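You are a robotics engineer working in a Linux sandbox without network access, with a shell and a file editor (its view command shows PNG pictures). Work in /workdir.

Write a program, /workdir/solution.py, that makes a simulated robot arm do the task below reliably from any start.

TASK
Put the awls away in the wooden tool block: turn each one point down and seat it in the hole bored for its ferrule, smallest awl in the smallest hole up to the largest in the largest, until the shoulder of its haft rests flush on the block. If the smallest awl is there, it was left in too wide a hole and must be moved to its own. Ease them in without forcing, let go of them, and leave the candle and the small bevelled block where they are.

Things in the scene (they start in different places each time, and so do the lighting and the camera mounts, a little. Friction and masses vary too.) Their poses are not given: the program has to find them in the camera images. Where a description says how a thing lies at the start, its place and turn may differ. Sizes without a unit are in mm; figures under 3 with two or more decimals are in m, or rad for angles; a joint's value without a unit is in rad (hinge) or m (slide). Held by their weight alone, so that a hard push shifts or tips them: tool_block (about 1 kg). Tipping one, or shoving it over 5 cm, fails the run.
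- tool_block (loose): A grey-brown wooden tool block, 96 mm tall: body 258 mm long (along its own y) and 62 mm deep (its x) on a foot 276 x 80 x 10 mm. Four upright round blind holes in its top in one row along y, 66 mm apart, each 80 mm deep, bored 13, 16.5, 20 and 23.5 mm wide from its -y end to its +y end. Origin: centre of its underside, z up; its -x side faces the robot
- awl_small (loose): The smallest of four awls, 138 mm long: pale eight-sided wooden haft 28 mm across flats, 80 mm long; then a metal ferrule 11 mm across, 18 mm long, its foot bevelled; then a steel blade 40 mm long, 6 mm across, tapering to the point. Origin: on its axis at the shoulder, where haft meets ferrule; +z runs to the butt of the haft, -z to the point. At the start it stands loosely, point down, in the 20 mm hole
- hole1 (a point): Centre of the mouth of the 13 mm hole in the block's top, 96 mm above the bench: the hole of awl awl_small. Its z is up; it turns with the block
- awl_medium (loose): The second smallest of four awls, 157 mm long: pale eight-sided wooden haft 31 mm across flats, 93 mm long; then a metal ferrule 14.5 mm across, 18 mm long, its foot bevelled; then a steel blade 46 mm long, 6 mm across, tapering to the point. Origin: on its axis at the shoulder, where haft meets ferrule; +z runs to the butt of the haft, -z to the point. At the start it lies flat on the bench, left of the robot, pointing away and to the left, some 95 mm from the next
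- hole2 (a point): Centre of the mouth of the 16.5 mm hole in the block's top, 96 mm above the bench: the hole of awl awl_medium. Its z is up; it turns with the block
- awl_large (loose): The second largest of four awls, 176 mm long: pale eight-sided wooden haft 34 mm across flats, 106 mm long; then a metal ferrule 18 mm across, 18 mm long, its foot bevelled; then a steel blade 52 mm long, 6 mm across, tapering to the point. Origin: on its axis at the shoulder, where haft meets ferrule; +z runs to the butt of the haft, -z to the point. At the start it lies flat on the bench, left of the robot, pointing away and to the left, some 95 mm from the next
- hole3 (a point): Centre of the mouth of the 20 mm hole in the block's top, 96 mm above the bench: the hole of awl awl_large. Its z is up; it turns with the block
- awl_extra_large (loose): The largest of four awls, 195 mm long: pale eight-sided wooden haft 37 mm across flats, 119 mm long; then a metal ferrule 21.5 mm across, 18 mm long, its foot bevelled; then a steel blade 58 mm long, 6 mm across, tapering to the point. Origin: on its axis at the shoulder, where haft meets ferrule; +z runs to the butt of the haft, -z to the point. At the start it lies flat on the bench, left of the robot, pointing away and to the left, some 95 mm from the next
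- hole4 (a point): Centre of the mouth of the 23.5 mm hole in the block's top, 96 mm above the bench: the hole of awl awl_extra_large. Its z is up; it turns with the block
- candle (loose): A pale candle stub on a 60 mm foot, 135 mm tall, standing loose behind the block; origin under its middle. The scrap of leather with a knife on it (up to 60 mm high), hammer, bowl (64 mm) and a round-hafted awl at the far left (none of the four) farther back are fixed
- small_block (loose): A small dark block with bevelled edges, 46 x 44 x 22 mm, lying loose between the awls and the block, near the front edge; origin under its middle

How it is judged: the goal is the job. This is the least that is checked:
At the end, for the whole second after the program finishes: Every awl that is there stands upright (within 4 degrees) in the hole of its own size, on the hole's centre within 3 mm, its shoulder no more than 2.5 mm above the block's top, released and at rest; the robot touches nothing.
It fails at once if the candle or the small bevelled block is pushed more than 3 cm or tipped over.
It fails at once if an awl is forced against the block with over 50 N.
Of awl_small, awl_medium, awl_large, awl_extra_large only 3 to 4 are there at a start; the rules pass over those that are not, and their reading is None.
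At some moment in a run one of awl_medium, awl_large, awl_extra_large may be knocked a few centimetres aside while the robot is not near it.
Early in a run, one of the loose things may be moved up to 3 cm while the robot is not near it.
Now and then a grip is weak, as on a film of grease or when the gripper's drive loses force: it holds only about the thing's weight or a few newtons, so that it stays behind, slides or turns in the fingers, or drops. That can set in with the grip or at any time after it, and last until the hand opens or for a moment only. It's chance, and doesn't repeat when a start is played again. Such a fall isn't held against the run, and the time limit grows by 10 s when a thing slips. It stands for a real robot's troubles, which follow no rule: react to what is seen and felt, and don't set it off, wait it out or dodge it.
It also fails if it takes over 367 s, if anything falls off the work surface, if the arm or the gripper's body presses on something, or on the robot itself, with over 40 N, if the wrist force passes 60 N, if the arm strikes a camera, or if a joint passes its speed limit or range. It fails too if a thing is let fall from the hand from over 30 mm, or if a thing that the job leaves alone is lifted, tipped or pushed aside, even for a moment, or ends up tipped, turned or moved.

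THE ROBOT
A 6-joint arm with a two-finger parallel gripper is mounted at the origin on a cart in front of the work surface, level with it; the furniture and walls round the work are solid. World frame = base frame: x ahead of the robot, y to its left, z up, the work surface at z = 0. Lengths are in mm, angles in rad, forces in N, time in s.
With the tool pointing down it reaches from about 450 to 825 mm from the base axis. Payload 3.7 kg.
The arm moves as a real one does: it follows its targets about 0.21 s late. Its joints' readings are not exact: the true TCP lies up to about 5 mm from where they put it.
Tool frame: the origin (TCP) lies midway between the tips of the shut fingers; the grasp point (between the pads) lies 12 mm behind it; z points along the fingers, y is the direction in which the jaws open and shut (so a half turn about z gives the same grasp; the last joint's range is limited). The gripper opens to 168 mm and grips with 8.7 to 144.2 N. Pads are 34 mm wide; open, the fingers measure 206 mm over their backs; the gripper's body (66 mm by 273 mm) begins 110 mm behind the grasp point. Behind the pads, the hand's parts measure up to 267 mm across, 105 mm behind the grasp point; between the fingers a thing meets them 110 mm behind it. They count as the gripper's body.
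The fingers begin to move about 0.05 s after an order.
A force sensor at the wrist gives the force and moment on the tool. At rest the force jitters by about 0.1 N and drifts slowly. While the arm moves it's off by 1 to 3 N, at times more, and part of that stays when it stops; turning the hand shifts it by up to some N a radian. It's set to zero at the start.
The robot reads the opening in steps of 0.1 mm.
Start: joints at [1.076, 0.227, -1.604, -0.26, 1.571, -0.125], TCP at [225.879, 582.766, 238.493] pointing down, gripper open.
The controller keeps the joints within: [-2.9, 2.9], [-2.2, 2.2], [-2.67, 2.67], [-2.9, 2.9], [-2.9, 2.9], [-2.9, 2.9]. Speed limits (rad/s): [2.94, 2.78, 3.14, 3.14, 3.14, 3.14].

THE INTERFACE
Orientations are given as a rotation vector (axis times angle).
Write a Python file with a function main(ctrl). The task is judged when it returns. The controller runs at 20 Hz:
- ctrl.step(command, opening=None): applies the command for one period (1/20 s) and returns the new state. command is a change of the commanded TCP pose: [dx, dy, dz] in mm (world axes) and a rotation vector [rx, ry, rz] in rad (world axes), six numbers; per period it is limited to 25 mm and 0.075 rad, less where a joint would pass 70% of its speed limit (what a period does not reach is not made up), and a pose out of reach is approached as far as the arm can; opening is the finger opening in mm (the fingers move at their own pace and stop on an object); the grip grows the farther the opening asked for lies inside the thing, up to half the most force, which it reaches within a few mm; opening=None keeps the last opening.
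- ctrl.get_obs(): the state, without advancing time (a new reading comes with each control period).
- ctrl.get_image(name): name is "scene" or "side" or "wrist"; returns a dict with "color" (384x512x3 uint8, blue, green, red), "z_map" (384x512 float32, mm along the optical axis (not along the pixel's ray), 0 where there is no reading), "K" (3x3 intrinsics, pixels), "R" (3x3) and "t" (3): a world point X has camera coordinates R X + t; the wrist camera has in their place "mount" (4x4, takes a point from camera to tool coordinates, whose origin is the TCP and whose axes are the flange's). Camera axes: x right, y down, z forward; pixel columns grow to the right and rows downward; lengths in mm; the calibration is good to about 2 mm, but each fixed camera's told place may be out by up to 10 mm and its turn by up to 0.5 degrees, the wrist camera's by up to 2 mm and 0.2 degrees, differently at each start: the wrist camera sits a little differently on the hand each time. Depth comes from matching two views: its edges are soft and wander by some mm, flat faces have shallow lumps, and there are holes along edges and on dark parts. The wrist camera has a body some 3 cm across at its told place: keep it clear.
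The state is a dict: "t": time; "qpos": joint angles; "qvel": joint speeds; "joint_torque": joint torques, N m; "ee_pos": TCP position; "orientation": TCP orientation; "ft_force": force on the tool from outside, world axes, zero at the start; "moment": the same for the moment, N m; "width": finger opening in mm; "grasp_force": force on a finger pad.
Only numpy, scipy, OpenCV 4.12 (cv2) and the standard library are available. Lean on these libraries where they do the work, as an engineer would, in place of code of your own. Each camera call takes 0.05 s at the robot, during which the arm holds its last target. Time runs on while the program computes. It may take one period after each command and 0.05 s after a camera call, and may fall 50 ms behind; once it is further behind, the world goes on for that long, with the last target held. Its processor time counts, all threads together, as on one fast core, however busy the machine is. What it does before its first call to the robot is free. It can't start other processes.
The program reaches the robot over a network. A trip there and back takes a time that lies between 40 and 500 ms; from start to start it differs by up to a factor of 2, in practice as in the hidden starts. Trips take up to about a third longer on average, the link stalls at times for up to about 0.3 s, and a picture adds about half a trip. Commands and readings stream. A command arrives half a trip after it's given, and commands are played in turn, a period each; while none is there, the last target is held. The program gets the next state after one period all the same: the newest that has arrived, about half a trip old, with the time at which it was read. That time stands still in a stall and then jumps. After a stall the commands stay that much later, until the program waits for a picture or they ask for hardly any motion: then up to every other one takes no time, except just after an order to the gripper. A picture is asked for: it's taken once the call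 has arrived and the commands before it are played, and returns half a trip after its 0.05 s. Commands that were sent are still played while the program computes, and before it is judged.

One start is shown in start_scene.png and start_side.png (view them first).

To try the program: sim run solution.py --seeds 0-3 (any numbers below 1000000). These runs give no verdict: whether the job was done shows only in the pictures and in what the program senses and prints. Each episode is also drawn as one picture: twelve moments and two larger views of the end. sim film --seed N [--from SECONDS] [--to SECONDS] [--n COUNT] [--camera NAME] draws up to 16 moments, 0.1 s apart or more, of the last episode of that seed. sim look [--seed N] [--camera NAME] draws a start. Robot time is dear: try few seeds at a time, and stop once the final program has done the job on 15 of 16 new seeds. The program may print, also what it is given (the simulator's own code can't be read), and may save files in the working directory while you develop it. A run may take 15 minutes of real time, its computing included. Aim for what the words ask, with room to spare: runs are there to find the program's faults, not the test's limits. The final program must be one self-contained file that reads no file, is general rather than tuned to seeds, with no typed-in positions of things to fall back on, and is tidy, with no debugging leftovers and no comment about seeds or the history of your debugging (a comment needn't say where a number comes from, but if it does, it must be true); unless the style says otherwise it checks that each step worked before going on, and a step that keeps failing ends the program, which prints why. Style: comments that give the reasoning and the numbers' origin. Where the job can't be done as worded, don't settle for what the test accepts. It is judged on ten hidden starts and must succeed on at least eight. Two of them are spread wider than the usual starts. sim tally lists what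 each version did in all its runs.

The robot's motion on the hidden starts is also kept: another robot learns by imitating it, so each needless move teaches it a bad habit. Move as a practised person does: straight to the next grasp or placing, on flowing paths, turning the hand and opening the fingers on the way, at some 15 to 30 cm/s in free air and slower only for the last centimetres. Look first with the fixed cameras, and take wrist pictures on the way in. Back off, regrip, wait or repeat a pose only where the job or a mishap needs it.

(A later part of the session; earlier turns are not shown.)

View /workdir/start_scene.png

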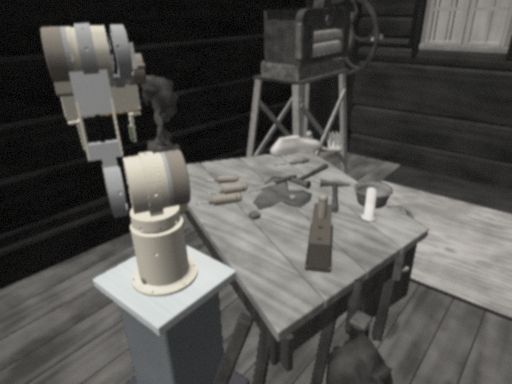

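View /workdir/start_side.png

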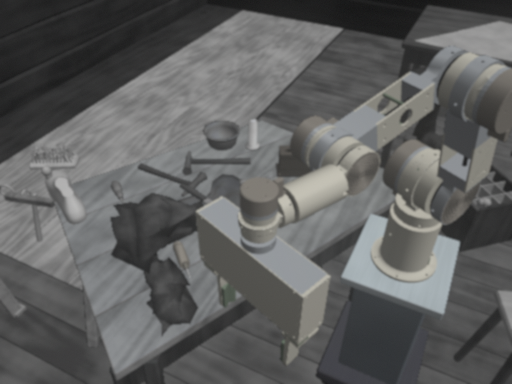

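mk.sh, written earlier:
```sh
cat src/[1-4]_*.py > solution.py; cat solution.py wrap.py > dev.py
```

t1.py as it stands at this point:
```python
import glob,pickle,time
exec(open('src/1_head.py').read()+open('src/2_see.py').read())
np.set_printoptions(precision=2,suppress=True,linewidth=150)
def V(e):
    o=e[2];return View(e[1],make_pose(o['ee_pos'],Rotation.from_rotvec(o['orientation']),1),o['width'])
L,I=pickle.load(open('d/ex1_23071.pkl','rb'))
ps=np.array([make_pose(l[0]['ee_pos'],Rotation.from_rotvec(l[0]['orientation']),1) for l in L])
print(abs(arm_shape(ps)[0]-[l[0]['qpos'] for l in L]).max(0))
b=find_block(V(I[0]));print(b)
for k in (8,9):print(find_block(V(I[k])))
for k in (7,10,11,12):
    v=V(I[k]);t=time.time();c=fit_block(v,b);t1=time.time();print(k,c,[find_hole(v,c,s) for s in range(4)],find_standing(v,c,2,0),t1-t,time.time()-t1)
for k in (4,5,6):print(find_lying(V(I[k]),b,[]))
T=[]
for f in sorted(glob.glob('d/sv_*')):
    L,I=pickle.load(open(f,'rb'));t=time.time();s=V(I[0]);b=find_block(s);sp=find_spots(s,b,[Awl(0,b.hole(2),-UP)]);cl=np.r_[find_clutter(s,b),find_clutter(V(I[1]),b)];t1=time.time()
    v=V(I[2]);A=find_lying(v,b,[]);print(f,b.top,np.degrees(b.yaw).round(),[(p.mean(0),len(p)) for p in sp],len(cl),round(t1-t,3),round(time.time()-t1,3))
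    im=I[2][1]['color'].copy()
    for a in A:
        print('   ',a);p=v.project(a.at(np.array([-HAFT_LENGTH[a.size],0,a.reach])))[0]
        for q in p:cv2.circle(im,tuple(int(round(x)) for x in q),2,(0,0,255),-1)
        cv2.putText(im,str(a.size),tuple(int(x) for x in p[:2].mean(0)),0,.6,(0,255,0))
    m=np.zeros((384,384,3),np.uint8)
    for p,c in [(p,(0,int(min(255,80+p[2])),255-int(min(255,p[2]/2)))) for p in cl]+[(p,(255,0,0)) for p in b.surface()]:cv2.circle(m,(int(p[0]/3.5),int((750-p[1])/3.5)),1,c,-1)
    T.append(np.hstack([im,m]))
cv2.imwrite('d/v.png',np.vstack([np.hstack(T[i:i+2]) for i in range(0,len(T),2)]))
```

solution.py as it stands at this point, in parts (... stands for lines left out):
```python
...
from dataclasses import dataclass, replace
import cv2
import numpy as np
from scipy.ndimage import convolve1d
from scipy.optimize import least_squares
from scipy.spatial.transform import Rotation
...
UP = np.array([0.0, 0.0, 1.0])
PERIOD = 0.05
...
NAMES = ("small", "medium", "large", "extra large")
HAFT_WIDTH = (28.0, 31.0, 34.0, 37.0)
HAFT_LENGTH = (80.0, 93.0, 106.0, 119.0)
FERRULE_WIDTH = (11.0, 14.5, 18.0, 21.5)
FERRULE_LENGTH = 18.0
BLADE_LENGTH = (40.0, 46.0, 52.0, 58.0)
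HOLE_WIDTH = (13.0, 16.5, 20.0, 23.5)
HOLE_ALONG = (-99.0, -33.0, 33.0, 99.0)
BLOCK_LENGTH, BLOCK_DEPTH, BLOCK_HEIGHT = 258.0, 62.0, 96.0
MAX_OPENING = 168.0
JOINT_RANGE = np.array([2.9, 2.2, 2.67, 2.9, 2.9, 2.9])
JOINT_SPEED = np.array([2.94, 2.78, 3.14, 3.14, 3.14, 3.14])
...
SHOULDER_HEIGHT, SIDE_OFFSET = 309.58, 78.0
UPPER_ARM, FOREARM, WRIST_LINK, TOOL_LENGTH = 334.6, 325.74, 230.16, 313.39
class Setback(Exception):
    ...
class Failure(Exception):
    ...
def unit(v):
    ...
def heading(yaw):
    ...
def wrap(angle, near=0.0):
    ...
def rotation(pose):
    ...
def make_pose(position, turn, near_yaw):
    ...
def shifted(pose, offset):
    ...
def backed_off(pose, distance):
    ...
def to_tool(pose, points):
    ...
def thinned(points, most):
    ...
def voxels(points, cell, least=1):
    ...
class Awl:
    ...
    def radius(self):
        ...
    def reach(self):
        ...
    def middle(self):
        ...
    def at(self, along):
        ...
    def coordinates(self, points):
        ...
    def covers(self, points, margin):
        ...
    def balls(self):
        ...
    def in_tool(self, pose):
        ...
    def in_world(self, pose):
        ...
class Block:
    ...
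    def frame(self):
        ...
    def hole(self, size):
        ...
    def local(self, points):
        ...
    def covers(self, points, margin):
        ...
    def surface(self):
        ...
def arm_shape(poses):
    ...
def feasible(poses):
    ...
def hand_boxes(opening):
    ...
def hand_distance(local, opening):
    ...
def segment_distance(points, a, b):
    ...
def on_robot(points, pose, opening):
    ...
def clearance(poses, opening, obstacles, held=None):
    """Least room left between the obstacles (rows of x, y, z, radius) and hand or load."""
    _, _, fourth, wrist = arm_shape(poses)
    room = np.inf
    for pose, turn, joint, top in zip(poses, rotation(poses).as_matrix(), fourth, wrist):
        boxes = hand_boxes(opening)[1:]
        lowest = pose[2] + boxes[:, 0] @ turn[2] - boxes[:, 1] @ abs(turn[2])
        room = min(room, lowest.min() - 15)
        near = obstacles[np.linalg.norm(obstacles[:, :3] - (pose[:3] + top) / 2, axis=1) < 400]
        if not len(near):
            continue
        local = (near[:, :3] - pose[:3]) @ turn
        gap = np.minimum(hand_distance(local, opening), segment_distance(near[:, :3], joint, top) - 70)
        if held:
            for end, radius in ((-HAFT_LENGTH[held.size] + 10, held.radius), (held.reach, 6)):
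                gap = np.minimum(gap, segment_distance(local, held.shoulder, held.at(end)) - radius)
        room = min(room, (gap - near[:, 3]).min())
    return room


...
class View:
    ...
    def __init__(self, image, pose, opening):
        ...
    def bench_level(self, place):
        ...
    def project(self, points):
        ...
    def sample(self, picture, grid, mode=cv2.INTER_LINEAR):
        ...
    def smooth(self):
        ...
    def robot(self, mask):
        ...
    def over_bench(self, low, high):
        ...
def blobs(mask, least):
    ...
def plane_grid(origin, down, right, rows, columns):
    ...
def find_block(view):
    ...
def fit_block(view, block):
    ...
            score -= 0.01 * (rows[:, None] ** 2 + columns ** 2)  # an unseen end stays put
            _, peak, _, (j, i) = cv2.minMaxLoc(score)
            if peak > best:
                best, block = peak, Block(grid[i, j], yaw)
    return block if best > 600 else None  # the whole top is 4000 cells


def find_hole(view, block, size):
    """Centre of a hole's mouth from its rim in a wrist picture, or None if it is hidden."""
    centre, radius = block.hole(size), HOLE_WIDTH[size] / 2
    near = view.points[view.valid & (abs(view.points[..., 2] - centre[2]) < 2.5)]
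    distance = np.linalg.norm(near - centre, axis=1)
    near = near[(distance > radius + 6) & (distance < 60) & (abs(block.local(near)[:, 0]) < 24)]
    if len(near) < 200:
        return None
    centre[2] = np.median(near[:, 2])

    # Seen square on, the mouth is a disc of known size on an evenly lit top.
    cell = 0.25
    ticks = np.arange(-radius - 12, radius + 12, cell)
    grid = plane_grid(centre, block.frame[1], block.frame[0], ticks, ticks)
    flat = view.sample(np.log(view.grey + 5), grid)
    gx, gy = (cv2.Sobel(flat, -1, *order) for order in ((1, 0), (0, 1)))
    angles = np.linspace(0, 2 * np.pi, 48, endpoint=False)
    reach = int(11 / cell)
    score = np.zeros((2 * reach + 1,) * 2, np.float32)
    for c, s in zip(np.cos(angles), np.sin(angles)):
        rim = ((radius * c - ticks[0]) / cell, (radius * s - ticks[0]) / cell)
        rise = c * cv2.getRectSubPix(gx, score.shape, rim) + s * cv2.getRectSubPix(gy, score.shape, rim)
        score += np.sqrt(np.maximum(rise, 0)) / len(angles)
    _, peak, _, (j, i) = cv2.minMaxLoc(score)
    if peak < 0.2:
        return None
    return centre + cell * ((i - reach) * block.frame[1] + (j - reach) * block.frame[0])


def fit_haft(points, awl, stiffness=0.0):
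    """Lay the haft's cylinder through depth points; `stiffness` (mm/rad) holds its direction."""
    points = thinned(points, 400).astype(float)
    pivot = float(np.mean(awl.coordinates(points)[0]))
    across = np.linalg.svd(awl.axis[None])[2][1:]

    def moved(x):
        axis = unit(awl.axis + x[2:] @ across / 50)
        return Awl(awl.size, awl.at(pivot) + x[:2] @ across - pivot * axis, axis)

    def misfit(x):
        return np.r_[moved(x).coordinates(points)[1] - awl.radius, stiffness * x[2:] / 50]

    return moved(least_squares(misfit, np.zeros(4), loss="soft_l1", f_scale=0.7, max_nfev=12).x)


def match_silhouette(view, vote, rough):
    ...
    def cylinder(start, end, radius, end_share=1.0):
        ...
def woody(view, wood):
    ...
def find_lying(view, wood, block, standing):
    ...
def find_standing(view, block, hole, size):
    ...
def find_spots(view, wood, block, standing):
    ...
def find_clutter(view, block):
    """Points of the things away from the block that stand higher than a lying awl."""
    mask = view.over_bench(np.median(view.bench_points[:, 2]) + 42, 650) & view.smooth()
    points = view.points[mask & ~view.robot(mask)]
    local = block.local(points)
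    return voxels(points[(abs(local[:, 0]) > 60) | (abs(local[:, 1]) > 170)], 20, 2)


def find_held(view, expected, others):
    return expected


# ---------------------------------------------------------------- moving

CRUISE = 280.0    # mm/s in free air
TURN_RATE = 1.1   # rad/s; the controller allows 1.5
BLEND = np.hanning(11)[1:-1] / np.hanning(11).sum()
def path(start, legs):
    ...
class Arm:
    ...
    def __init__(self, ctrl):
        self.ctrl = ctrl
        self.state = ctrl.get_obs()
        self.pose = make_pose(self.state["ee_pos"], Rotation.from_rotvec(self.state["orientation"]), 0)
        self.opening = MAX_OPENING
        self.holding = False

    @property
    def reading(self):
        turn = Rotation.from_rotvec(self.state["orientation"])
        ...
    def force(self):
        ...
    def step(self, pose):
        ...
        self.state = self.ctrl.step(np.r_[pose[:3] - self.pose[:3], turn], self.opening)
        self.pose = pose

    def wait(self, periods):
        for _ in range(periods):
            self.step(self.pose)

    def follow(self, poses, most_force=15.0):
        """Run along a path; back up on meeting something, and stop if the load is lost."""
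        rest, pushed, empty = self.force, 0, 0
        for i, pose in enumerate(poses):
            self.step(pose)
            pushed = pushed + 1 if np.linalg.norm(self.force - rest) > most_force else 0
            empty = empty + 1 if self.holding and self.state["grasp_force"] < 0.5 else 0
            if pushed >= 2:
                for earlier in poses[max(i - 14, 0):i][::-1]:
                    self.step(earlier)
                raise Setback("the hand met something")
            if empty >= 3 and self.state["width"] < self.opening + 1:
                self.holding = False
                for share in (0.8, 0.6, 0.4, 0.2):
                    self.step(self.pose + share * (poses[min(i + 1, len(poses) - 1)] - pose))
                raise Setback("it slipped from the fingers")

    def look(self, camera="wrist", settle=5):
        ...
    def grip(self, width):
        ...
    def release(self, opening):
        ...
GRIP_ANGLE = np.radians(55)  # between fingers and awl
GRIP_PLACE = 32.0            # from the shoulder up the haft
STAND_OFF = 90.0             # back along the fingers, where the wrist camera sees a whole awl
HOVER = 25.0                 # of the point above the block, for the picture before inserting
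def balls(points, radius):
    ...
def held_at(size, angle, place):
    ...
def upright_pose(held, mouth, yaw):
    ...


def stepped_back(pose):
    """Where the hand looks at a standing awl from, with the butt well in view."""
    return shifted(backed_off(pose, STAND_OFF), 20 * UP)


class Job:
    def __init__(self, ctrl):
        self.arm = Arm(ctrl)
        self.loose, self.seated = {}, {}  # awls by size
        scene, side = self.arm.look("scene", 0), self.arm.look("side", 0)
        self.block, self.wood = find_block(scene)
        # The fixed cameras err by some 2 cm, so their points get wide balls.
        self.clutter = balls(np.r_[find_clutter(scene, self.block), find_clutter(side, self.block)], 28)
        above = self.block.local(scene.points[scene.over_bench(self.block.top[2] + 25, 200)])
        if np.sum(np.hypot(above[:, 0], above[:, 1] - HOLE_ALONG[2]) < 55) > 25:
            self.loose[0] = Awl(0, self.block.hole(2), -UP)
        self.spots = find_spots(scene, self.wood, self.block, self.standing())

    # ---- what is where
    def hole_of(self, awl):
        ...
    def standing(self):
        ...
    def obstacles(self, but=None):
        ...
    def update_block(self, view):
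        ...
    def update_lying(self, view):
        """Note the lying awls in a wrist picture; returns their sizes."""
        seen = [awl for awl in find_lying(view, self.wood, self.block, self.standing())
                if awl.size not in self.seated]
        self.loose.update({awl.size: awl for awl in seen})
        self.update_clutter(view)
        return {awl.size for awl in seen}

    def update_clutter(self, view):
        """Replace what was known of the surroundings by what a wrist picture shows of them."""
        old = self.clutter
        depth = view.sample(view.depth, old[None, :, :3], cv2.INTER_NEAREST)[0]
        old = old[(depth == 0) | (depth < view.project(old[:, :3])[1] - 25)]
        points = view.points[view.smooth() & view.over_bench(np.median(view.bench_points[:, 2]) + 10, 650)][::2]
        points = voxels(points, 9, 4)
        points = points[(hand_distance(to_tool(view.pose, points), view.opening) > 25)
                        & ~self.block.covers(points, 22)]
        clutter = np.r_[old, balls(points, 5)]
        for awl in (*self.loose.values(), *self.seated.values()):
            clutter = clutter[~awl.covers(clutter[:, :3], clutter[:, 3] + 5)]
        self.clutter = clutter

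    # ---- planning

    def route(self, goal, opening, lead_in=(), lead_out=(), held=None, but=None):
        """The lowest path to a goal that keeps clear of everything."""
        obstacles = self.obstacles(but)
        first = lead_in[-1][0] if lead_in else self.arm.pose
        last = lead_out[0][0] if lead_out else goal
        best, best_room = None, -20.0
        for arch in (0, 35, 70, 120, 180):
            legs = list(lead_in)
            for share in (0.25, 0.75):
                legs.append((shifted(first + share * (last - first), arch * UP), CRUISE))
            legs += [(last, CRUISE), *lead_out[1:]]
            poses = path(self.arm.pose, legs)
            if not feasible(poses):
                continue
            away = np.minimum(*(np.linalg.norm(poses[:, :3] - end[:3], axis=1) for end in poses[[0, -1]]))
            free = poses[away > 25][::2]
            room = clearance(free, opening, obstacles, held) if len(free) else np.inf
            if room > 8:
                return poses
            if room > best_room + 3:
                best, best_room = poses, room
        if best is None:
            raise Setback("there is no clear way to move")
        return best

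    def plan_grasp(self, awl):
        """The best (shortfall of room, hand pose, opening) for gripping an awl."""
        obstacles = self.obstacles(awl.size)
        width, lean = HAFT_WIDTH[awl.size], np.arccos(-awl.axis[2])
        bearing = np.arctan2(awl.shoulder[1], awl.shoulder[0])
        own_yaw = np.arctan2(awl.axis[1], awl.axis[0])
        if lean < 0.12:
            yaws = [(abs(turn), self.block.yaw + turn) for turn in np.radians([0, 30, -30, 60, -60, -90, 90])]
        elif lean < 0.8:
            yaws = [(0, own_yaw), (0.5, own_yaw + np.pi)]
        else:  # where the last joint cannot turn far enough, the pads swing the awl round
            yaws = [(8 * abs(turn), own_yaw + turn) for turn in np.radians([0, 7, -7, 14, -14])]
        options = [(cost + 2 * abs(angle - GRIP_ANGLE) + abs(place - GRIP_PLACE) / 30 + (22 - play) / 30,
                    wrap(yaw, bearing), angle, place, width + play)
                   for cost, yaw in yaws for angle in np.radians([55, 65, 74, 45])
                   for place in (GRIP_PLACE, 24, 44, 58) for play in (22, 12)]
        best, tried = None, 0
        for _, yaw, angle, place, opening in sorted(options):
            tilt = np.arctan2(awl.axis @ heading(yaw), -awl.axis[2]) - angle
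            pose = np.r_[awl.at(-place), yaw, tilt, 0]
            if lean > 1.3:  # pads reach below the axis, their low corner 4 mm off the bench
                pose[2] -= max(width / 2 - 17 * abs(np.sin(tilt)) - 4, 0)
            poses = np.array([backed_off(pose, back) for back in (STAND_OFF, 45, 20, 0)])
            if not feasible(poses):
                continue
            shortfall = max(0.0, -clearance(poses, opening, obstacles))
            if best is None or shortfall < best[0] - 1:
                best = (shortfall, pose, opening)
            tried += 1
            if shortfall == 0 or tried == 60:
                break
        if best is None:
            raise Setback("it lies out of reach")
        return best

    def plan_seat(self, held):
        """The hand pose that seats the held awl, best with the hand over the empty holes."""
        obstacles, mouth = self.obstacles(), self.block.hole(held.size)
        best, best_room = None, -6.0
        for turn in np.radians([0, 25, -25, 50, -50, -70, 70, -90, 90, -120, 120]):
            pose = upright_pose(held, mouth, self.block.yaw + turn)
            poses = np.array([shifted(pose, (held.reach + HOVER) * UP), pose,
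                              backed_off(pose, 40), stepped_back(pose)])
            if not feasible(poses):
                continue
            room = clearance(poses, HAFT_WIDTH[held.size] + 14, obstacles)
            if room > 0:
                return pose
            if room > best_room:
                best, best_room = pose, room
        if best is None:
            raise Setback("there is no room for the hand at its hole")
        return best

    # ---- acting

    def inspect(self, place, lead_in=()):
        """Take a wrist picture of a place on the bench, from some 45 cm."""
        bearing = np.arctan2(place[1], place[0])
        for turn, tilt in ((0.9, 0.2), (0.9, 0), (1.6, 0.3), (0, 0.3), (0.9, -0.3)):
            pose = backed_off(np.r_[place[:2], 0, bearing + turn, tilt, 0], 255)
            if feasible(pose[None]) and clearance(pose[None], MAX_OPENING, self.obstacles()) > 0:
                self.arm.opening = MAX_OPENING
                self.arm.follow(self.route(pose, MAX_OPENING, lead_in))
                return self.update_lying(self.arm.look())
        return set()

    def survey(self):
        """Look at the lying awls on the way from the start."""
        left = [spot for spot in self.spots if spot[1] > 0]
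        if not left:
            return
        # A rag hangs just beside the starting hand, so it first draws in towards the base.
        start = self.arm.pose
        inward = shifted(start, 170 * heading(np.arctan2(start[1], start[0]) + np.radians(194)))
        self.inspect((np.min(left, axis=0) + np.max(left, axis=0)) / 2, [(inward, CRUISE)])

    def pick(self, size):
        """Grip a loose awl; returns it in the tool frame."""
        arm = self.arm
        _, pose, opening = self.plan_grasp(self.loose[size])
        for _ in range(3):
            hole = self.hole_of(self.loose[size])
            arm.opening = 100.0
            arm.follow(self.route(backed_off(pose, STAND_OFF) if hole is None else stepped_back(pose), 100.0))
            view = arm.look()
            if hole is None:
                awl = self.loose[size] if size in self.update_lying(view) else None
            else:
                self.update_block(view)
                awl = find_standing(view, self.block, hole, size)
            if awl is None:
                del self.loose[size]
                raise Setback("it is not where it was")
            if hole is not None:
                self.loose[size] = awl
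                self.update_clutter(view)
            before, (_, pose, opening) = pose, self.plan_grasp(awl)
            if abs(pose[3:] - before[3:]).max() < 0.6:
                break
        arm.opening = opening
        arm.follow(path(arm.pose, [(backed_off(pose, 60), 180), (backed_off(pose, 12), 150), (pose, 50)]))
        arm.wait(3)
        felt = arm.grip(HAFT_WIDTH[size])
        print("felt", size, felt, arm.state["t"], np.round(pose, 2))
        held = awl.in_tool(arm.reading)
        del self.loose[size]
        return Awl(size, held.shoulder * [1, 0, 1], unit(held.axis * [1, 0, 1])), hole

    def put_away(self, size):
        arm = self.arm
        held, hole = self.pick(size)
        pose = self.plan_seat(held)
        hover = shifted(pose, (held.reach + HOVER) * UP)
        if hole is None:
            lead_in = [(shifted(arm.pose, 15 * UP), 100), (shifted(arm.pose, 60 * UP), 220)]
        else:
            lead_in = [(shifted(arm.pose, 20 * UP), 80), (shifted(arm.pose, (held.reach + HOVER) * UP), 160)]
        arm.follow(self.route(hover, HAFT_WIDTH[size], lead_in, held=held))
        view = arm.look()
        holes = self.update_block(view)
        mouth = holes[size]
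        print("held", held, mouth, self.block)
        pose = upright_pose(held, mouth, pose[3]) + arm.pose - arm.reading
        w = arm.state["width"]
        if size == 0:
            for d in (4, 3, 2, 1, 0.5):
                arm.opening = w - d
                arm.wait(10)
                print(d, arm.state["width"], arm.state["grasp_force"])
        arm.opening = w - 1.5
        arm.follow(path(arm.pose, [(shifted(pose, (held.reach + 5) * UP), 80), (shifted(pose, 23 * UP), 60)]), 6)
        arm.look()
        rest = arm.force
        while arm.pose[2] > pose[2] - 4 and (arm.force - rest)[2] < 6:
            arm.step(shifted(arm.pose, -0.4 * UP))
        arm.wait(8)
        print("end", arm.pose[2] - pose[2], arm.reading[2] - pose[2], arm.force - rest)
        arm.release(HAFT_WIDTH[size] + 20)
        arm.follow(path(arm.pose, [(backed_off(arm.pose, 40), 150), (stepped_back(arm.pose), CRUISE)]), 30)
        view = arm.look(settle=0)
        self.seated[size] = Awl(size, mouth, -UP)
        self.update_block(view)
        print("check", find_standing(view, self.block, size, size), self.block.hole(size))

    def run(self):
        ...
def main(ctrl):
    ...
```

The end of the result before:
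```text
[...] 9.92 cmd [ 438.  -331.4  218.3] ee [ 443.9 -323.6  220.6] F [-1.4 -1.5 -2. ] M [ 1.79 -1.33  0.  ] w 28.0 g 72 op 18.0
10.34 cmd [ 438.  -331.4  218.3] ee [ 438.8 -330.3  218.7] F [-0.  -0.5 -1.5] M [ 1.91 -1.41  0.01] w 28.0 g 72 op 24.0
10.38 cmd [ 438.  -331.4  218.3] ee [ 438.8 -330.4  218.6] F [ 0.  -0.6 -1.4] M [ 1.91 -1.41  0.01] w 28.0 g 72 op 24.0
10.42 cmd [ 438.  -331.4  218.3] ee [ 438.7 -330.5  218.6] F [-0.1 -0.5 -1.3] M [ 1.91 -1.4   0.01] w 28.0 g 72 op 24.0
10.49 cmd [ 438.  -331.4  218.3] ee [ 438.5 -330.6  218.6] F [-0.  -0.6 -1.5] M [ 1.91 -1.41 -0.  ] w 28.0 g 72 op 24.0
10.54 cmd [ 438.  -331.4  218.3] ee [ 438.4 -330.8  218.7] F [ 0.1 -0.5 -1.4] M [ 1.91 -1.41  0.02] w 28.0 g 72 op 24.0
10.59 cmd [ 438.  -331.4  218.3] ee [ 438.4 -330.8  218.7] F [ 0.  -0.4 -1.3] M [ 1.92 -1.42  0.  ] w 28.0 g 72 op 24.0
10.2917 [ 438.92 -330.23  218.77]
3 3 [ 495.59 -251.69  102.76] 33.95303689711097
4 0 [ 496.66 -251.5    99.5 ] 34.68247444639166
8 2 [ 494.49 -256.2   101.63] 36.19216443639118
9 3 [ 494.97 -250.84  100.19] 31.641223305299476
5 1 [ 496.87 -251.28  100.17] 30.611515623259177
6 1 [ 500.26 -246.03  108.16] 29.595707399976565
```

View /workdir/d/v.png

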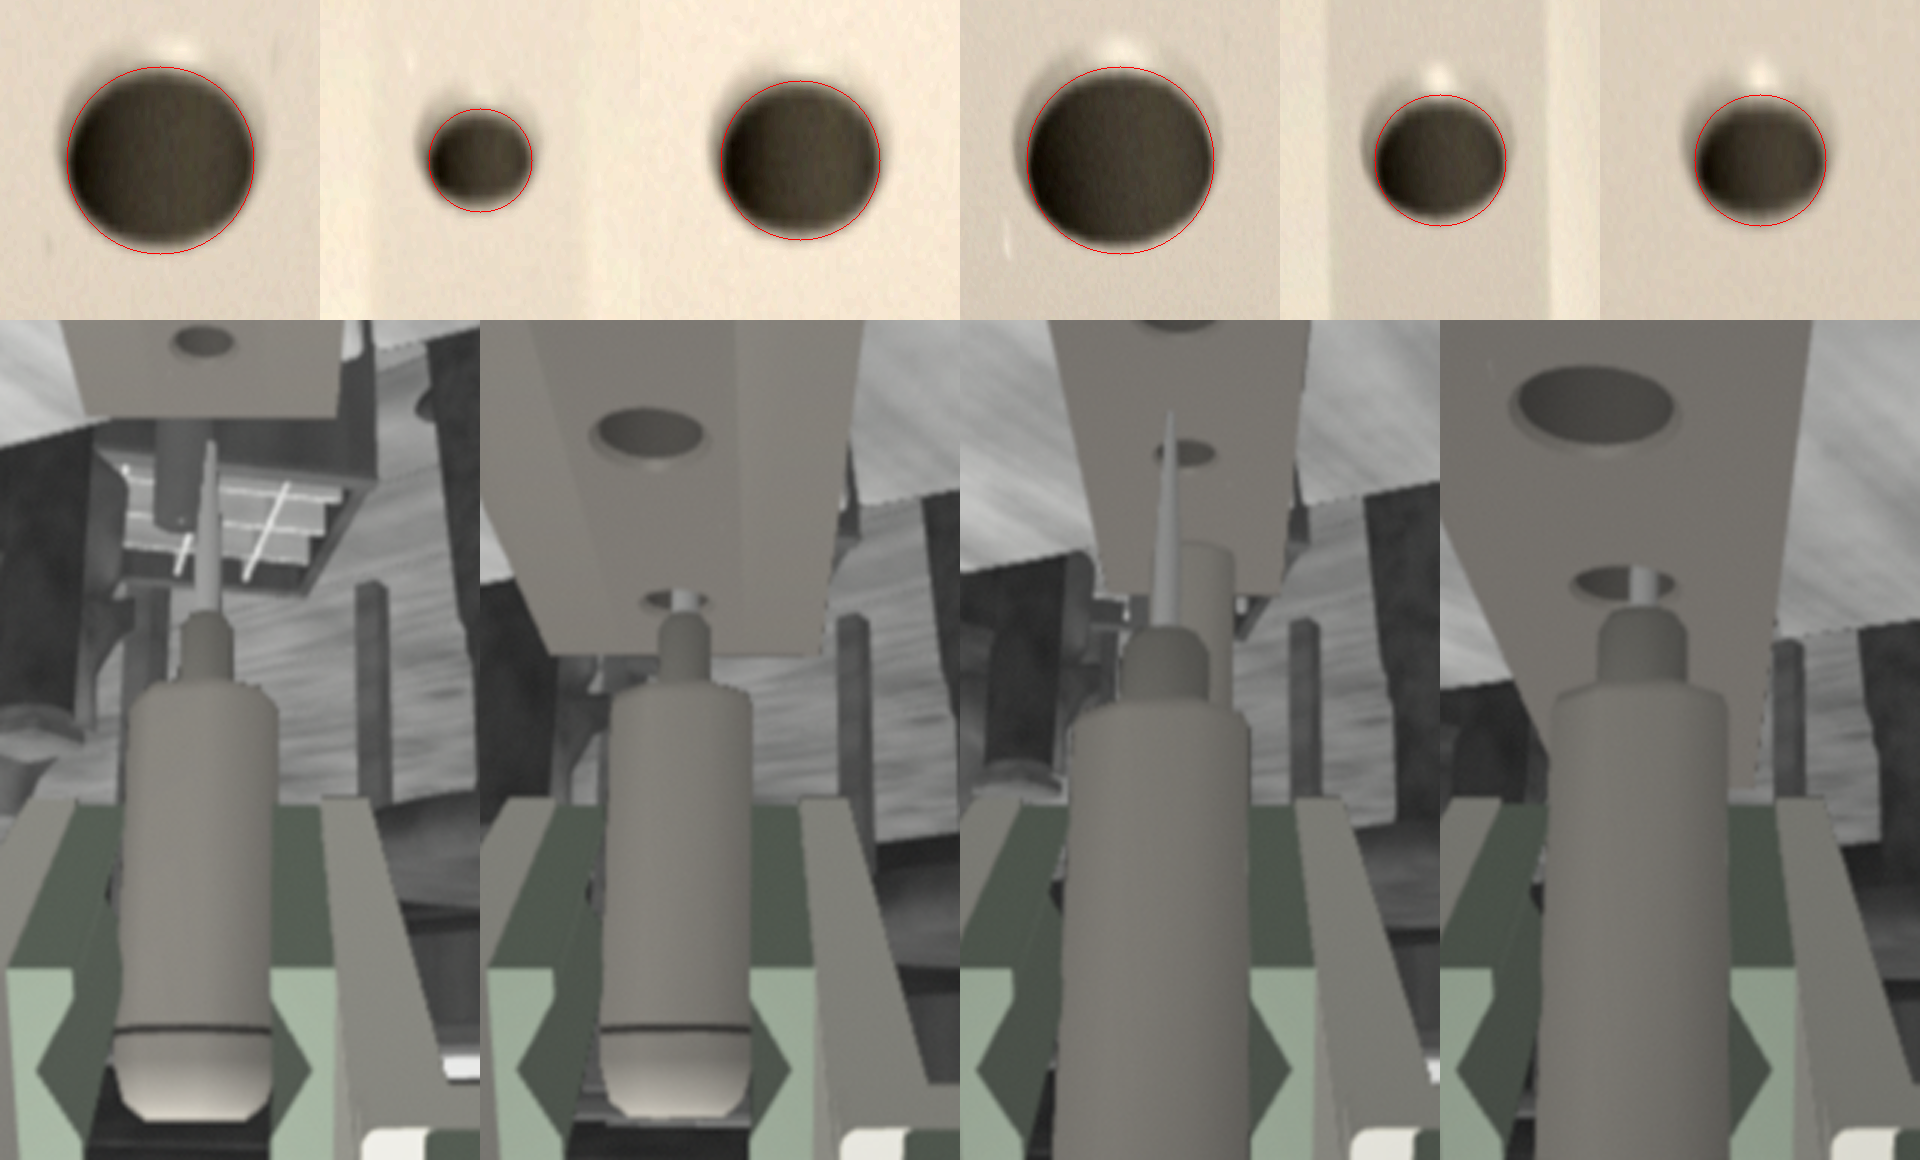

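```bash
cd /workdir; python3 - <<'E'
exec(open('/workdir/lib.py').read())
L,I,_=load(294650)
last=None
for l in L:
    o=l[0];k=(round(o['width'],1),round(o['grasp_force']),round(l[2],1))
    if k!=last and 7.5<o['t']<19:print(round(o['t'],2),k,o['ee_pos'][2].round(1),o['ft_force'].round(1))
    last=k
E
```

```text
7.67 (49.9, 0, 18.0) 136.1 [-0.6 -0.8 -1.3]
7.91 (48.2, 0, 18.0) 135.3 [-0.  -0.4 -0.9]
7.94 (44.7, 0, 18.0) 135.2 [-0.  -0.4 -0.9]
7.99 (38.0, 0, 18.0) 135.2 [-0.1 -0.6 -1. ]
8.07 (28.2, 72, 18.0) 135.1 [ 0.2  0.1 -0.6]
8.11 (28.0, 72, 18.0) 135.1 [ 0.1 -0.3 -0.7]
10.34 (28.0, 72, 24.0) 218.7 [-0.  -0.5 -1.5]
10.83 (28.0, 72, 25.0) 218.8 [-0.1 -0.5 -1.4]
11.3 (28.0, 72, 26.0) 218.8 [-0.  -0.5 -1.4]
11.83 (28.0, 72, 27.0) 218.8 [-0.1 -0.4 -1.4]
12.13 (28.2, 54, 27.0) 218.8 [-0.1 -0.5 -1.5]
12.18 (28.3, 54, 27.0) 218.8 [-0.  -0.5 -1.4]
12.22 (28.3, 53, 27.0) 218.8 [-0.1 -0.3 -1.4]
12.33 (28.3, 53, 27.5) 218.8 [ 0.  -0.4 -1.3]
12.57 (28.3, 46, 27.5) 218.8 [ 0.  -0.5 -1.3]
12.64 (28.5, 42, 27.5) 218.8 [-0.  -0.5 -1.3]
12.68 (28.5, 41, 27.5) 218.8 [ 0.  -0.4 -1.5]
12.82 (28.5, 41, 26.5) 218.8 [-0.  -0.5 -1.5]
13.09 (28.3, 61, 26.5) 218.8 [-0.  -0.3 -1.5]
13.12 (28.2, 64, 26.5) 218.8 [-0.  -0.4 -1.4]
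13.17 (28.0, 66, 26.5) 218.9 [-0.1 -0.4 -1.2]
14.19 (27.6, 35, 26.5) 166.6 [-0.4 -0.7 -1.6]
14.22 (27.7, 22, 26.5) 164.7 [ 0.  -0.4 -1.8]
14.28 (27.7, 18, 26.5) 162.2 [-0.1 -0.8 -1.8]
14.3 (27.7, 17, 26.5) 161.1 [-0.1 -0.3 -1.7]
18.27 (27.6, 39, 26.5) 131.1 [-1.4  2.1  5.6]
18.3 (27.4, 41, 26.5) 131.1 [-1.1  2.4  7. ]
18.6 (27.4, 41, 48.0) 130.9 [-2.   4.8 16. ]
18.87 (30.1, 0, 48.0) 129.9 [-0.4  0.4 -1.5]
18.91 (34.9, 0, 48.0) 128.8 [-0.1 -0.2 -1.7]
18.96 (41.9, 0, 48.0) 128.2 [-0.1 -0.4 -1.2]
```

```bash
cd /workdir; python3 - <<'E'
s=open('src/2_see.py').read()
def cut(a,b,new):
    global s
    i=s.index(a);j=s.index(b,i) if b else len(s);s=s[:i]+new+s[j:]
cut("    # Seen square on, the mouth","def fit_haft",'''    # The top is laid flat.  What looks dark is the bore, as far as it shows through the
    # countersink, which in wrist pictures is some 1.4 mm wide and 1.9 mm deep.
    cell, reach = 0.25, 40
    ticks = np.arange(-radius - 14, radius + 14, cell)
    flat = view.sample(np.log(view.grey + 5), plane_grid(centre, block.frame[1], block.frame[0], ticks, ticks))
    gx, gy = (cv2.Sobel(flat, -1, *order) for order in ((1, 0), (0, 1)))
    eye = block.frame @ (view.eye - centre)
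    bore = 1.9 * eye[:2] / eye[2]
    angles = np.linspace(0, 2 * np.pi, 48, endpoint=False)
    score = np.zeros((2 * reach + 1,) * 2, np.float32)
    for normal in np.c_[np.cos(angles), np.sin(angles)]:
        edge = bore + radius * normal
        if np.linalg.norm(edge) > radius + 1.4:
            edge = (radius + 1.4) * normal
        at = tuple((edge - ticks[0]) / cell)
        rise = sum(n * cv2.getRectSubPix(g, score.shape, at) for n, g in zip(normal, (gx, gy)))
        score += np.sqrt(np.maximum(rise, 0)) / len(angles)
    _, peak, _, (j, i) = cv2.minMaxLoc(score)
    mouth = centre + cell * ((i - reach) * block.frame[1] + (j - reach) * block.frame[0])
    ring = mouth + (radius + 2) * np.c_[np.cos(angles), np.sin(angles), 0 * angles][None]
    hidden = view.sample(view.depth, ring, cv2.INTER_NEAREST) < view.project(ring)[1] - 12
    return mouth if peak > 0.25 and hidden.mean() < 0.25 else None


''')
cut("def find_held",None,'''def find_held(view, size, block, standing):
    """The awl between the fingers in the tool frame, and whether its ferrule was seen."""
    points = view.points[view.smooth() & (view.depth < 400) & (view.points[..., 2] > block.top[2] + 10)]
    for awl in standing:
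        points = points[~awl.covers(points, 6)]
    points = to_tool(view.pose, points)
    awl = Awl(size, np.zeros(3), UP)
    between = (abs(points[:, 1]) < 0.65 * awl.radius + 2) & (points[:, 2] > -112)
    points = points[between & (np.linalg.norm(points, axis=1) < 140)]
    if len(points) < 300:
        return None, False

    # The pads keep the axis in the tool's x-z plane; a vote finds its angle and offset there.
    # The range of angles ends where the camera looks along the awl.
    few = thinned(points, 1500)
    bulge = np.sqrt(np.maximum(awl.radius ** 2 - few[:, 1] ** 2, 0))
    best = 0
    for angle in np.radians(np.arange(-22, 156, 3)):
        normal = np.array([np.cos(angle), 0, -np.sin(angle)])
        count, edges = np.histogram(few @ normal - bulge, 30, (-45, 45))
        if count.max() > best:
            best = count.max()
            offset = edges[count.argmax()] + 1.5
            awl = Awl(size, offset * normal, np.array([np.sin(angle), 0, np.cos(angle)]))
    for margin in (4, 2):
        surface = points[abs(awl.coordinates(points)[1] - awl.radius) < margin]
        if len(surface) < 200:
            return None, False
        along = awl.coordinates(surface)[0]
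        end = np.percentile(along, 99)
        awl = fit_haft(surface[(along < end - 4) & (along > end + 16 - HAFT_LENGTH[size])], awl, 20)
    along, off = awl.coordinates(points)
    end = np.percentile(along[abs(off - awl.radius) < 1.5], 99.5) + 1.5  # the rim is rounded
    ferrule = (abs(along - end - 12) < 6) & (abs(off - FERRULE_WIDTH[size] / 2) < 2.5)
    return replace(awl, shoulder=awl.at(end)), ferrule.sum() > 25


''')
open('src/2_see.py','w').write(s)

s=open('src/1_head.py').read()
s=s.replace('''        near = obstacles[np.linalg''','''        if held:
            room = min(room, pose[2] + turn[2] @ held.at(held.reach) - 10)
        near = obstacles[np.linalg''')
open('src/1_head.py','w').write(s)

s=open('src/3_move.py').read()
cut("    def follow(self","",'''    @property
    def lag(self):
        """How far the last reading is from the commanded pose; a turn counts at 25 cm."""
        return np.linalg.norm((self.pose - self.reading) * [1, 1, 1, 250, 250, 250])

    @property
    def lost(self):
        """The fingers have closed up to their order, so nothing is left between them."""
        return self.holding and self.state["grasp_force"] < 0.5 and self.state["width"] < self.opening + 0.1

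    def follow(self, poses, most_force=15.0):
        """Run along a path; back up on meeting something, and stop if the load is lost."""
        pushed = 0
        for i, pose in enumerate(poses):
            stride = pose - self.pose
            self.step(pose)
            pushed = pushed + 1 if np.linalg.norm(self.force - self.rest) > most_force else 0
            if pushed >= 2:
                # The reading is about ten periods old, so that much of the path is taken back.
                for earlier in poses[max(i - 12, 0):i][::-1]:
                    self.step(earlier)
                raise Setback("the hand met something")
            if self.lost:
                for share in (0.75, 0.5, 0.25):
                    self.step(self.pose + share * stride)
                raise Setback("it slipped from the fingers")

    def press(self, goal, most_force):
        """Move straight to a nearby goal until something resists; True if it got there.

        The arm yields about 1 mm to 6 N.  As the command never leads the last reading by
        over 4 mm, the force stays near 25 N at worst, however late the readings are.
        """
        start, length = self.pose, np.linalg.norm(goal[:3] - self.pose[:3])
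        direction, done = (goal - start) / length, 0.0
        for _ in range(int(60 + 8 * length)):
            reached = (self.reading - start)[:3] @ direction[:3]
            if -(self.force - self.rest) @ direction[:3] > most_force:
                self.step(start + min(done, reached) * direction)
                return False
            if reached > length - 1.5:
                return True
            if self.lost:
                raise Setback("it slipped from the fingers")
            done = max(done, min(done + np.clip(0.3 * (reached + 5.5 - done), 0, 0.8), reached + 4, length))
            self.step(start + done * direction)
        return False

    def look(self, camera="wrist", within=4.0):
        """A picture, asked for once the arm is read so near its target.

        The call takes a trip to arrive, in which the arm covers the last 4 mm.
        """
        for _ in range(40):
            if self.lag < within:
                break
            self.wait(1)
        image = self.ctrl.get_image(camera)
        self.state = self.ctrl.get_obs()
        if self.lag < 4:
            self.rest = self.force
        return View(image, self.reading, self.state["width"])

    def grip(self, width):
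        """Close firmly on a haft of about the given width; returns the width felt, or None."""
        self.opening, self.holding = width - 12, False
        last = self.state
        for i in range(60):
            self.wait(1)
            now = self.state
            if now["width"] < self.opening + 1:
                break
            if i > 5 and now["t"] > last["t"] and now["grasp_force"] > 3 and last["width"] - now["width"] < 0.3:
                self.holding = True
                return now["width"]
            last = now
        return None

    def ease_grip(self, width):
        """Hold with about 20 N (measured: 44 N for each mm inside, and the pads give a little),
        so that an awl which meets the block slides rather than being forced."""
        self.opening = width - 0.6

    def release(self, opening):
        """Open the fingers; commands play in turn, so a short wait orders what follows."""
        self.opening, self.holding = opening, False
        self.wait(3)


''')
s=s.replace("        self.holding = False\n\n    @property\n    def reading","        self.holding = False\n        self.rest = self.force  # what the force sensor showed when last free and at rest\n\n    @property\n    def reading")
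open('src/3_move.py','w').write(s)

s=open('src/4_job.py').read()
s=s.replace('self.arm.look("scene", 0), self.arm.look("side", 0)','self.arm.look("scene"), self.arm.look("side")')
s=s.replace("        self.spots = find_spots(scene, self.wood, self.block, self.standing())\n","        self.spots = find_spots(scene, self.wood, self.block, self.standing())\n        self.free_place = None  # a place on the bench where an awl lay\n")
s=s.replace("(GRIP_PLACE, 24, 44, 58)","(GRIP_PLACE, 24, 44, 58, 72)")
s=s.replace("HAFT_WIDTH[held.size] + 14, obstacles","HAFT_WIDTH[held.size] + RELEASE_PLAY, obstacles")
s=s.replace("\n\n\ndef balls","\nRELEASE_PLAY = 14.0          # at this much over the haft, the fingers still fit between two awls\nLOOK_OPENING = 100.0         # shows an awl that was knocked a few centimetres aside\nTRIES = 5\n\n\ndef balls",1)
cut("    def pick(self",None,'''    def approach(self, size):
        """Go to a loose awl and look at it; returns the grasp that fits what is seen."""
        grasp = self.plan_grasp(self.loose[size])
        for _ in range(3):
            pose, hole = grasp[1], self.hole_of(self.loose[size])
            self.move(backed_off(pose, STAND_OFF) if hole is None else stepped_back(pose), LOOK_OPENING)
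            view = self.arm.look()
            if hole is None:
                found = size in self.update_lying(view)
            else:
                self.update_block(view)
                found = self.update_standing(view, hole, size)
            if not found:
                del self.loose[size]
                raise Setback("it is not where it was")
            if size in self.seated:
                return None
            grasp = self.plan_grasp(self.loose[size])
            change = grasp[1] - pose
            if abs(change[3:]).max() < 0.6 and np.linalg.norm(change[:3]) < 70:
                return grasp
        raise Setback("it does not keep still")

    def pick(self, size, grasp):
        """Reach in and grip an awl; returns it in the tool frame."""
        arm, (shortfall, pose, arm.opening) = self.arm, grasp
        line_up = (backed_off(pose, 60), 200)
        if shortfall < 3:
            arm.follow(path(arm.pose, [line_up, (backed_off(pose, 12), 160), (pose, 60)]))
            arm.wait(2)
        else:  # a finger has to nudge a neighbour aside
            arm.follow(path(arm.pose, [line_up, (backed_off(pose, 45), 100)]))
            if not arm.press(pose, 12):
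                raise Setback("the fingers do not get down beside it")
        felt = arm.grip(HAFT_WIDTH[size])
        # An octagon is 8% wider over its corners than over its flats.
        if felt is None or not -2.0 < felt - HAFT_WIDTH[size] < 0.08 * HAFT_WIDTH[size] + 1:
            raise Setback("the fingers did not close on its haft")
        held = self.loose.pop(size).in_tool(arm.reading)
        return Awl(size, held.shoulder * [1, 0, 1], unit(held.axis * [1, 0, 1]))

    def carry(self, held):
        """Lift the held awl clear, turn it point down on the way and hold it over its hole."""
        arm = self.arm
        hover = shifted(self.plan_seat(held), (held.reach + HOVER) * UP)
        awl = held.in_world(arm.pose)
        point = awl.at(awl.reach)
        if self.block.covers(point, 8) and awl.axis[2] < -0.7:  # drawn out along its own axis
            rise = self.block.top[2] + HOVER - point[2]
            lead_in = [(shifted(arm.pose, -15 * awl.axis), 80), (shifted(arm.pose, -rise * awl.axis), 160)]
        elif point[2] < self.block.top[2] + 20 and awl.axis[2] > -0.7:
            lead_in = [(shifted(arm.pose, 15 * UP), 100), (shifted(arm.pose, 60 * UP), 220)]
        else:
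            lead_in = []
        poses = self.route(hover, HAFT_WIDTH[held.size], lead_in, held)
        arm.follow(poses[:-4])
        arm.ease_grip(HAFT_WIDTH[held.size])
        arm.follow(poses[-4:])

    def insert(self, held, mouth):
        """Lower the awl into its hole until the shoulder rests on the block."""
        arm = self.arm
        seat = upright_pose(held, mouth, arm.pose[3])
        above = max(held.reach + 10, min(held.reach + HOVER, arm.pose[2] - seat[2]) - 10)
        arm.follow(path(arm.pose, [(shifted(seat, above * UP), 80),
                                   (shifted(seat, (FERRULE_LENGTH + 8) * UP), 90),
                                   (shifted(seat, (FERRULE_LENGTH + 1) * UP), 40)]), 8)
        arm.press(shifted(seat, -1.0 * UP), 6)
        if arm.reading[2] - seat[2] > 8:
            raise Setback("the ferrule did not go in")

    def seat(self, held):
        """Carry the held awl to its hole and ease it in, going by what the wrist camera sees."""
        arm, size = self.arm, held.size
        for _ in range(4):
            try:
                self.carry(held)
                view = arm.look()
                seen, whole = find_held(view, size, self.block, self.standing())
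                if seen is None:
                    raise Setback("it is not to be seen in the fingers")
                angle = np.arctan2(seen.axis[0], seen.axis[2])
                if not whole or not np.radians(18) < angle < np.radians(78):
                    held = seen
                    break
                turned, held = seen.axis @ held.axis < np.cos(0.2), seen
                mouth = self.update_block(view).get(size)
                if mouth is None or turned or np.linalg.norm((mouth - held.in_world(view.pose).shoulder)[:2]) > 25:
                    continue  # worth a look from the right place
                self.insert(held, mouth)
                return
            except Setback as why:
                if arm.grip(HAFT_WIDTH[size]) is None:
                    raise
                print(f"{NAMES[size]} awl: {why}; it is still held, trying again")
        self.lay_down(held)
        raise Setback("it had to be laid down for a new grip")

    def let_go(self, size):
        """Release the inserted awl, and check on the way out that it sits flush and upright."""
        arm = self.arm
        arm.release(HAFT_WIDTH[size] + RELEASE_PLAY)
        arm.follow(path(arm.pose, [(backed_off(arm.pose, 40), 180), (stepped_back(arm.pose), CRUISE)]), 30)
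        # Awl and block are compared within one picture, so the arm need not be at rest.
        view = arm.look(within=40)
        block = fit_block(view, self.block)
        awl = block and find_standing(view, block, size, size)
        if awl and is_seated(awl, block):
            self.seated[size] = Awl(size, self.block.hole(size), -UP)
            return
        view = arm.look()
        self.update_block(view)
        self.update_standing(view, size, size)
        if size not in self.seated:
            raise Setback("it does not sit flush")

    def lay_down(self, held):
        """Put an awl that sits badly in the fingers back on the bench, as level as can be."""
        arm = self.arm
        angle = np.arctan2(held.axis[0], held.axis[2])
        tilt = np.clip(wrap(np.pi - 2 * angle) / 2, -0.9, 1.15)  # beyond, the hand meets the bench
        bearing = np.arctan2(self.free_place[1], self.free_place[0])
        options = [np.r_[self.free_place[:2], 22, bearing + turn, tilt, 0]
                   for turn in np.radians([100, 70, 130, 40, 10, -60, -100])]
        options = [pose for pose in options if feasible(np.array([pose, shifted(pose, 100 * UP)]))]
        if not options:
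            raise Failure("there is nowhere to lay down an awl that sits badly in the fingers")
        pose = max(options, key=lambda p: min(clearance(p[None], 60, self.obstacles(), held, -np.inf), 20))
        awl = held.in_world(pose)
        above = shifted(pose, (25 + 130 * abs(awl.axis[2])) * UP)
        arm.grip(HAFT_WIDTH[held.size])
        arm.follow(self.route(above, HAFT_WIDTH[held.size], [(shifted(arm.pose, 70 * UP), 150)], held))
        arm.ease_grip(HAFT_WIDTH[held.size])
        arm.look()
        arm.press(shifted(pose, -10 * UP), 8)
        arm.release(HAFT_WIDTH[held.size] + 22)

    def withdraw(self):
        """After a setback: open the hand and get it clear of whatever it is near."""
        arm = self.arm
        arm.release(max(arm.opening, HAFT_WIDTH[3] + RELEASE_PLAY))
        at_block = self.block.covers(arm.pose[:3] - 85 * UP, 25)
        if arm.pose[2] < 70 or at_block:
            arm.follow(path(arm.pose, [(backed_off(arm.pose, 40), 150), (stepped_back(arm.pose), 200)]), 30)

    def inspect_hole(self, hole, size):
        """Look whether a missing awl stands in a hole or lies near it."""
        pose = self.plan_seat(held_at(size, GRIP_ANGLE, GRIP_PLACE), hole)
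        self.move(shifted(stepped_back(pose), 30 * UP), LOOK_OPENING)
        view = self.arm.look()
        self.update_block(view)
        if not self.update_standing(view, hole, size):
            self.update_lying(view)

    def new_spots(self):
        """What the fixed cameras show lying about, other than the awls already known."""
        spots = []
        for camera in ("scene", "side"):
            spots += find_spots(self.arm.look(camera), self.wood, self.block, self.standing())
        return [spot for spot in spots if not any(awl.covers(spot, 25) for awl in self.loose.values())]

    def search(self, size, last_seen):
        """Find an awl that got away: where the fixed cameras point, below the hand, in the holes."""
        taken = {self.hole_of(awl) for awl in self.standing()}
        holes = sorted(set(range(4)) - taken, key=lambda hole: np.linalg.norm(self.block.hole(hole) - last_seen))
        holes = [(self.inspect_hole, hole, size) for hole in holes]
        first = holes[:1] if self.block.covers(last_seen * [1, 1, 0], 15) else []

        def looks():
            yield from first
            for spot in sorted(self.new_spots(), key=lambda spot: np.linalg.norm(spot - last_seen))[:4]:
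                yield self.inspect, spot
            yield self.inspect, last_seen
            yield from holes[len(first):]

        for action, *where in looks():
            try:
                action(*where)
            except Setback as why:
                print(f"{NAMES[size]} awl: while searching, {why}")
            if size in self.loose or size in self.seated:
                return
        raise Failure(f"the {NAMES[size]} awl cannot be found")

    def put_away(self, size):
        for _ in range(TRIES):
            awl, gripped_at = replace(self.loose[size]), None
            try:
                grasp = self.approach(size)
                if grasp:
                    awl = replace(self.loose[size])
                    held = self.pick(size, grasp)
                    gripped_at = self.arm.pose[:3]
                    if awl.middle[2] < 30 and awl.middle[1] > 100:
                        self.free_place = awl.middle
                    self.seat(held)
                    self.let_go(size)
            except Setback as why:
                print(f"{NAMES[size]} awl: {why}")
                last_seen = awl.middle if gripped_at is None else self.arm.reading[:3]
                self.withdraw()
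                if size not in self.loose and size not in self.seated:
                    if gripped_at is not None and np.linalg.norm(last_seen - gripped_at) < 60:
                        self.loose[size] = awl  # it stayed behind
                    else:
                        self.search(size, last_seen)
            if size in self.seated:
                print(f"{NAMES[size]} awl seated at {self.arm.state['t']:.1f} s")
                return
        raise Failure(f"the {NAMES[size]} awl is not in its hole after {TRIES} tries")

    def next_size(self):
        """An awl in a wrong hole comes first.  Then the smallest, which keeps the hand over
        empty holes, unless a neighbour on the bench leaves no room for the fingers."""
        shortfalls = {}
        for size in sorted(self.loose, key=lambda size: (self.hole_of(self.loose[size]) is None, size)):
            if self.hole_of(self.loose[size]) is not None or len(self.loose) == 1:
                return size
            try:
                shortfalls[size] = self.plan_grasp(self.loose[size])[0]
            except Setback:
                shortfalls[size] = np.inf
            if shortfalls[size] < 3:
                break
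        return min(shortfalls, key=shortfalls.get)

    def find_overlooked(self):
        """With fewer than four seated, make sure that no awl was hidden from the first look."""
        looked = []
        for spot in self.new_spots():
            if spot[1] > 50 and all(np.linalg.norm(spot - place) > 120 for place in looked):
                looked.append(spot)
                if self.inspect(spot):
                    return True
        return False

    def run(self):
        self.survey()
        while self.loose or (len(self.seated) < 4 and self.find_overlooked()):
            self.put_away(self.next_size())
        if len(self.seated) < 3:
            raise Failure(f"only {len(self.seated)} awls were found, of at least three")


def main(ctrl):
    try:
        Job(ctrl).run()
        print("done: every awl found is seated")
    except (Failure, Setback) as why:
        print(f"stopped: {why}")
''')
s=s.replace('''    def update_clutter(self''','''    def update_standing(self, view, hole, size):
        """Note an awl that a wrist picture shows in a hole; returns whether there is one."""
        awl = find_standing(view, self.block, hole, size)
        if awl is None:
            return False
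        self.loose.pop(size, None)
        (self.seated if is_seated(awl, self.block) else self.loose)[size] = awl
        self.update_clutter(view)
        return True

    def update_clutter(self''')
s=s.replace('''class Job:''','''def is_seated(awl, block):
    """A ferrule caught on the rim leaves the shoulder 14 mm up or more; depth is good to 3."""
    offset = awl.shoulder - block.hole(awl.size)
    return abs(offset[2]) < 5 and np.linalg.norm(offset[:2]) < 15 and awl.axis[2] < -np.cos(0.07)


class Job:''')
s=s.replace('''    def plan_seat(self, held):''','''    def plan_seat(self, held, hole=None):''').replace("self.obstacles(), self.block.hole(held.size)","self.obstacles(), self.block.hole(held.size if hole is None else hole)")
cut("    def route(self","            if not feasible(poses)",'''    def route(self, goal, opening, lead_in=(), held=None):
        """The lowest path to a goal that keeps clear of everything."""
        obstacles = self.obstacles()
        first = lead_in[-1][0] if lead_in else self.arm.pose
        best, best_room = None, -20.0
        for arch in (0, 35, 70, 120, 180):
            legs = [(shifted(first + share * (goal - first), arch * UP), CRUISE) for share in (0.25, 0.75)]
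            poses = path(self.arm.pose, [*lead_in, *legs, (goal, CRUISE)])
''')
s=s.replace('''    def inspect(self''','''    def move(self, goal, opening, lead_in=()):
        """Take the empty hand to a pose, opening it on the way."""
        self.arm.opening = opening
        self.arm.follow(self.route(goal, opening, lead_in))

    def inspect(self''')
s=s.replace('''                self.arm.opening = MAX_OPENING
                self.arm.follow(self.route(pose, MAX_OPENING, lead_in))
''','''                self.move(pose, MAX_OPENING, lead_in)
''')
s=s.replace("        self.inspect((np.min(left, axis=0) + np.max(left, axis=0)) / 2, [(inward, CRUISE)])","        self.free_place = (np.min(left, axis=0) + np.max(left, axis=0)) / 2\n        self.inspect(self.free_place, [(inward, CRUISE)])")
s=s.replace("        if not left:\n            return\n","        if not left:\n            raise Failure(\"no awl is to be seen on the bench\")\n")
s=s.replace("min(clearance(p[None], 60, self.obstacles(), held, -np.inf), 20)","min(clearance(shifted(p, 5 * UP)[None], 60, self.obstacles()), 20)")
s=s.replace("        arm, (shortfall, pose, arm.opening) = self.arm, grasp\n","        arm = self.arm\n        shortfall, pose, arm.opening = grasp\n")
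open('src/4_job.py','w').write(s)
E
sh mk.sh; python3 - <<'E'
exec(open('/workdir/lib.py').read())
import re
L,I,_=load(294650)
b0=Block(np.array([493,-251,100.]),.94)
src=open('solution.py').read();i=src.index('def find_hole');exec(src[i:src.index('def fit_haft')].replace("    return mouth if peak","    print('   ',size,round(peak,2),hidden.mean().round(2),mouth-HOLE_ALONG[size]*heading(.94))\n    return mouth if peak"))
for k,size in((3,0),(4,0),(5,0),(6,0),(8,2),(9,2)):
    v=V(I[k]);b=fit_block(v,b0);t=time.time();h,w=find_held(v,size,b,[Awl(0,b.hole(0),-UP)] if size else []);print(k,h,w,h and h.shoulder@h.axis,time.time()-t,b)
    for s in range(4):find_hole(v,b,s)
E
```

```text
3 Awl(size=0, shoulder=array([47.6 , 16.15, 96.92]), axis=array([0.83, 0.07, 0.55])) False 94.11014979546427 0.010508537292480469 Block(top=array([ 497.01, -249.02,  102.69]), yaw=np.float64(0.9225467074800566))
    1 0.1 0.88 [ 510.56 -246.74  102.94]
    2 0.11 0.4 [ 498.06 -251.07  102.8 ]
    3 0.58 0.08 [ 494.28 -253.83  102.76]
4 Awl(size=0, shoulder=array([27.84,  1.99, 19.62]), axis=array([0.83, 0.01, 0.56])) True 34.07403439064603 0.009179353713989258 Block(top=array([ 496.97, -248.95,   99.48]), yaw=np.float64(0.94))
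    0 0.55 0.0 [ 495.13 -253.17   99.5 ]
    1 0.45 0.69 [ 487.57 -244.87   99.46]
5 Awl(size=0, shoulder=array([26.61,  1.83, 21.04]), axis=array([0.83, 0.01, 0.56])) True 33.83434367657075 0.008928775787353516 Block(top=array([ 498.57, -250.03,  100.09]), yaw=np.float64(0.9574532925199433))
    0 0.33 0.15 [ 495.49 -253.07   99.94]
    1 0.63 0.0 [ 495.37 -252.98  100.17]
    2 0.42 0.73 [ 506.57 -255.04  100.21]
6 Awl(size=0, shoulder=array([ 25.58,   1.3 , 101.26]), axis=array([0.77, 0.08, 0.64])) False 84.1294908812164 0.010740280151367188 Block(top=array([ 503.18, -243.49,  108.07]), yaw=np.float64(0.9574532925199433))
    0 0.14 0.21 [ 505.57 -240.91  107.89]
    1 0.54 0.0 [ 498.76 -247.72  108.16]
    2 0.66 0.0 [ 497.89 -247.4   108.23]
    3 0.0 1.0 [ 487.84 -244.9   108.35]
8 Awl(size=2, shoulder=array([23.56,  1.59, 15.35]), axis=array([ 0.82, -0.  ,  0.57])) True 28.105290865502838 0.01080465316772461 Block(top=array([ 496.19, -253.42,  101.68]), yaw=np.float64(0.9225467074800566))
    0 0.16 0.6 [ 500.46 -250.71  102.55]
    1 0.38 0.38 [ 493.2  -258.06  102.11]
    2 0.56 0.12 [ 493.13 -257.99  101.63]
    3 0.38 0.75 [ 495.24 -262.09  101.39]
9 Awl(size=2, shoulder=array([28.01,  1.53, 15.75]), axis=array([0.84, 0.  , 0.55])) True 32.06759394209987 0.010828495025634766 Block(top=array([ 498.57, -250.03,  100.08]), yaw=np.float64(0.9574532925199433))
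    1 0.17 1.0 [ 503.84 -247.02   99.67]
    2 0.42 0.17 [ 494.21 -253.07  100.  ]
    3 0.65 0.04 [ 493.33 -252.74  100.19]
```

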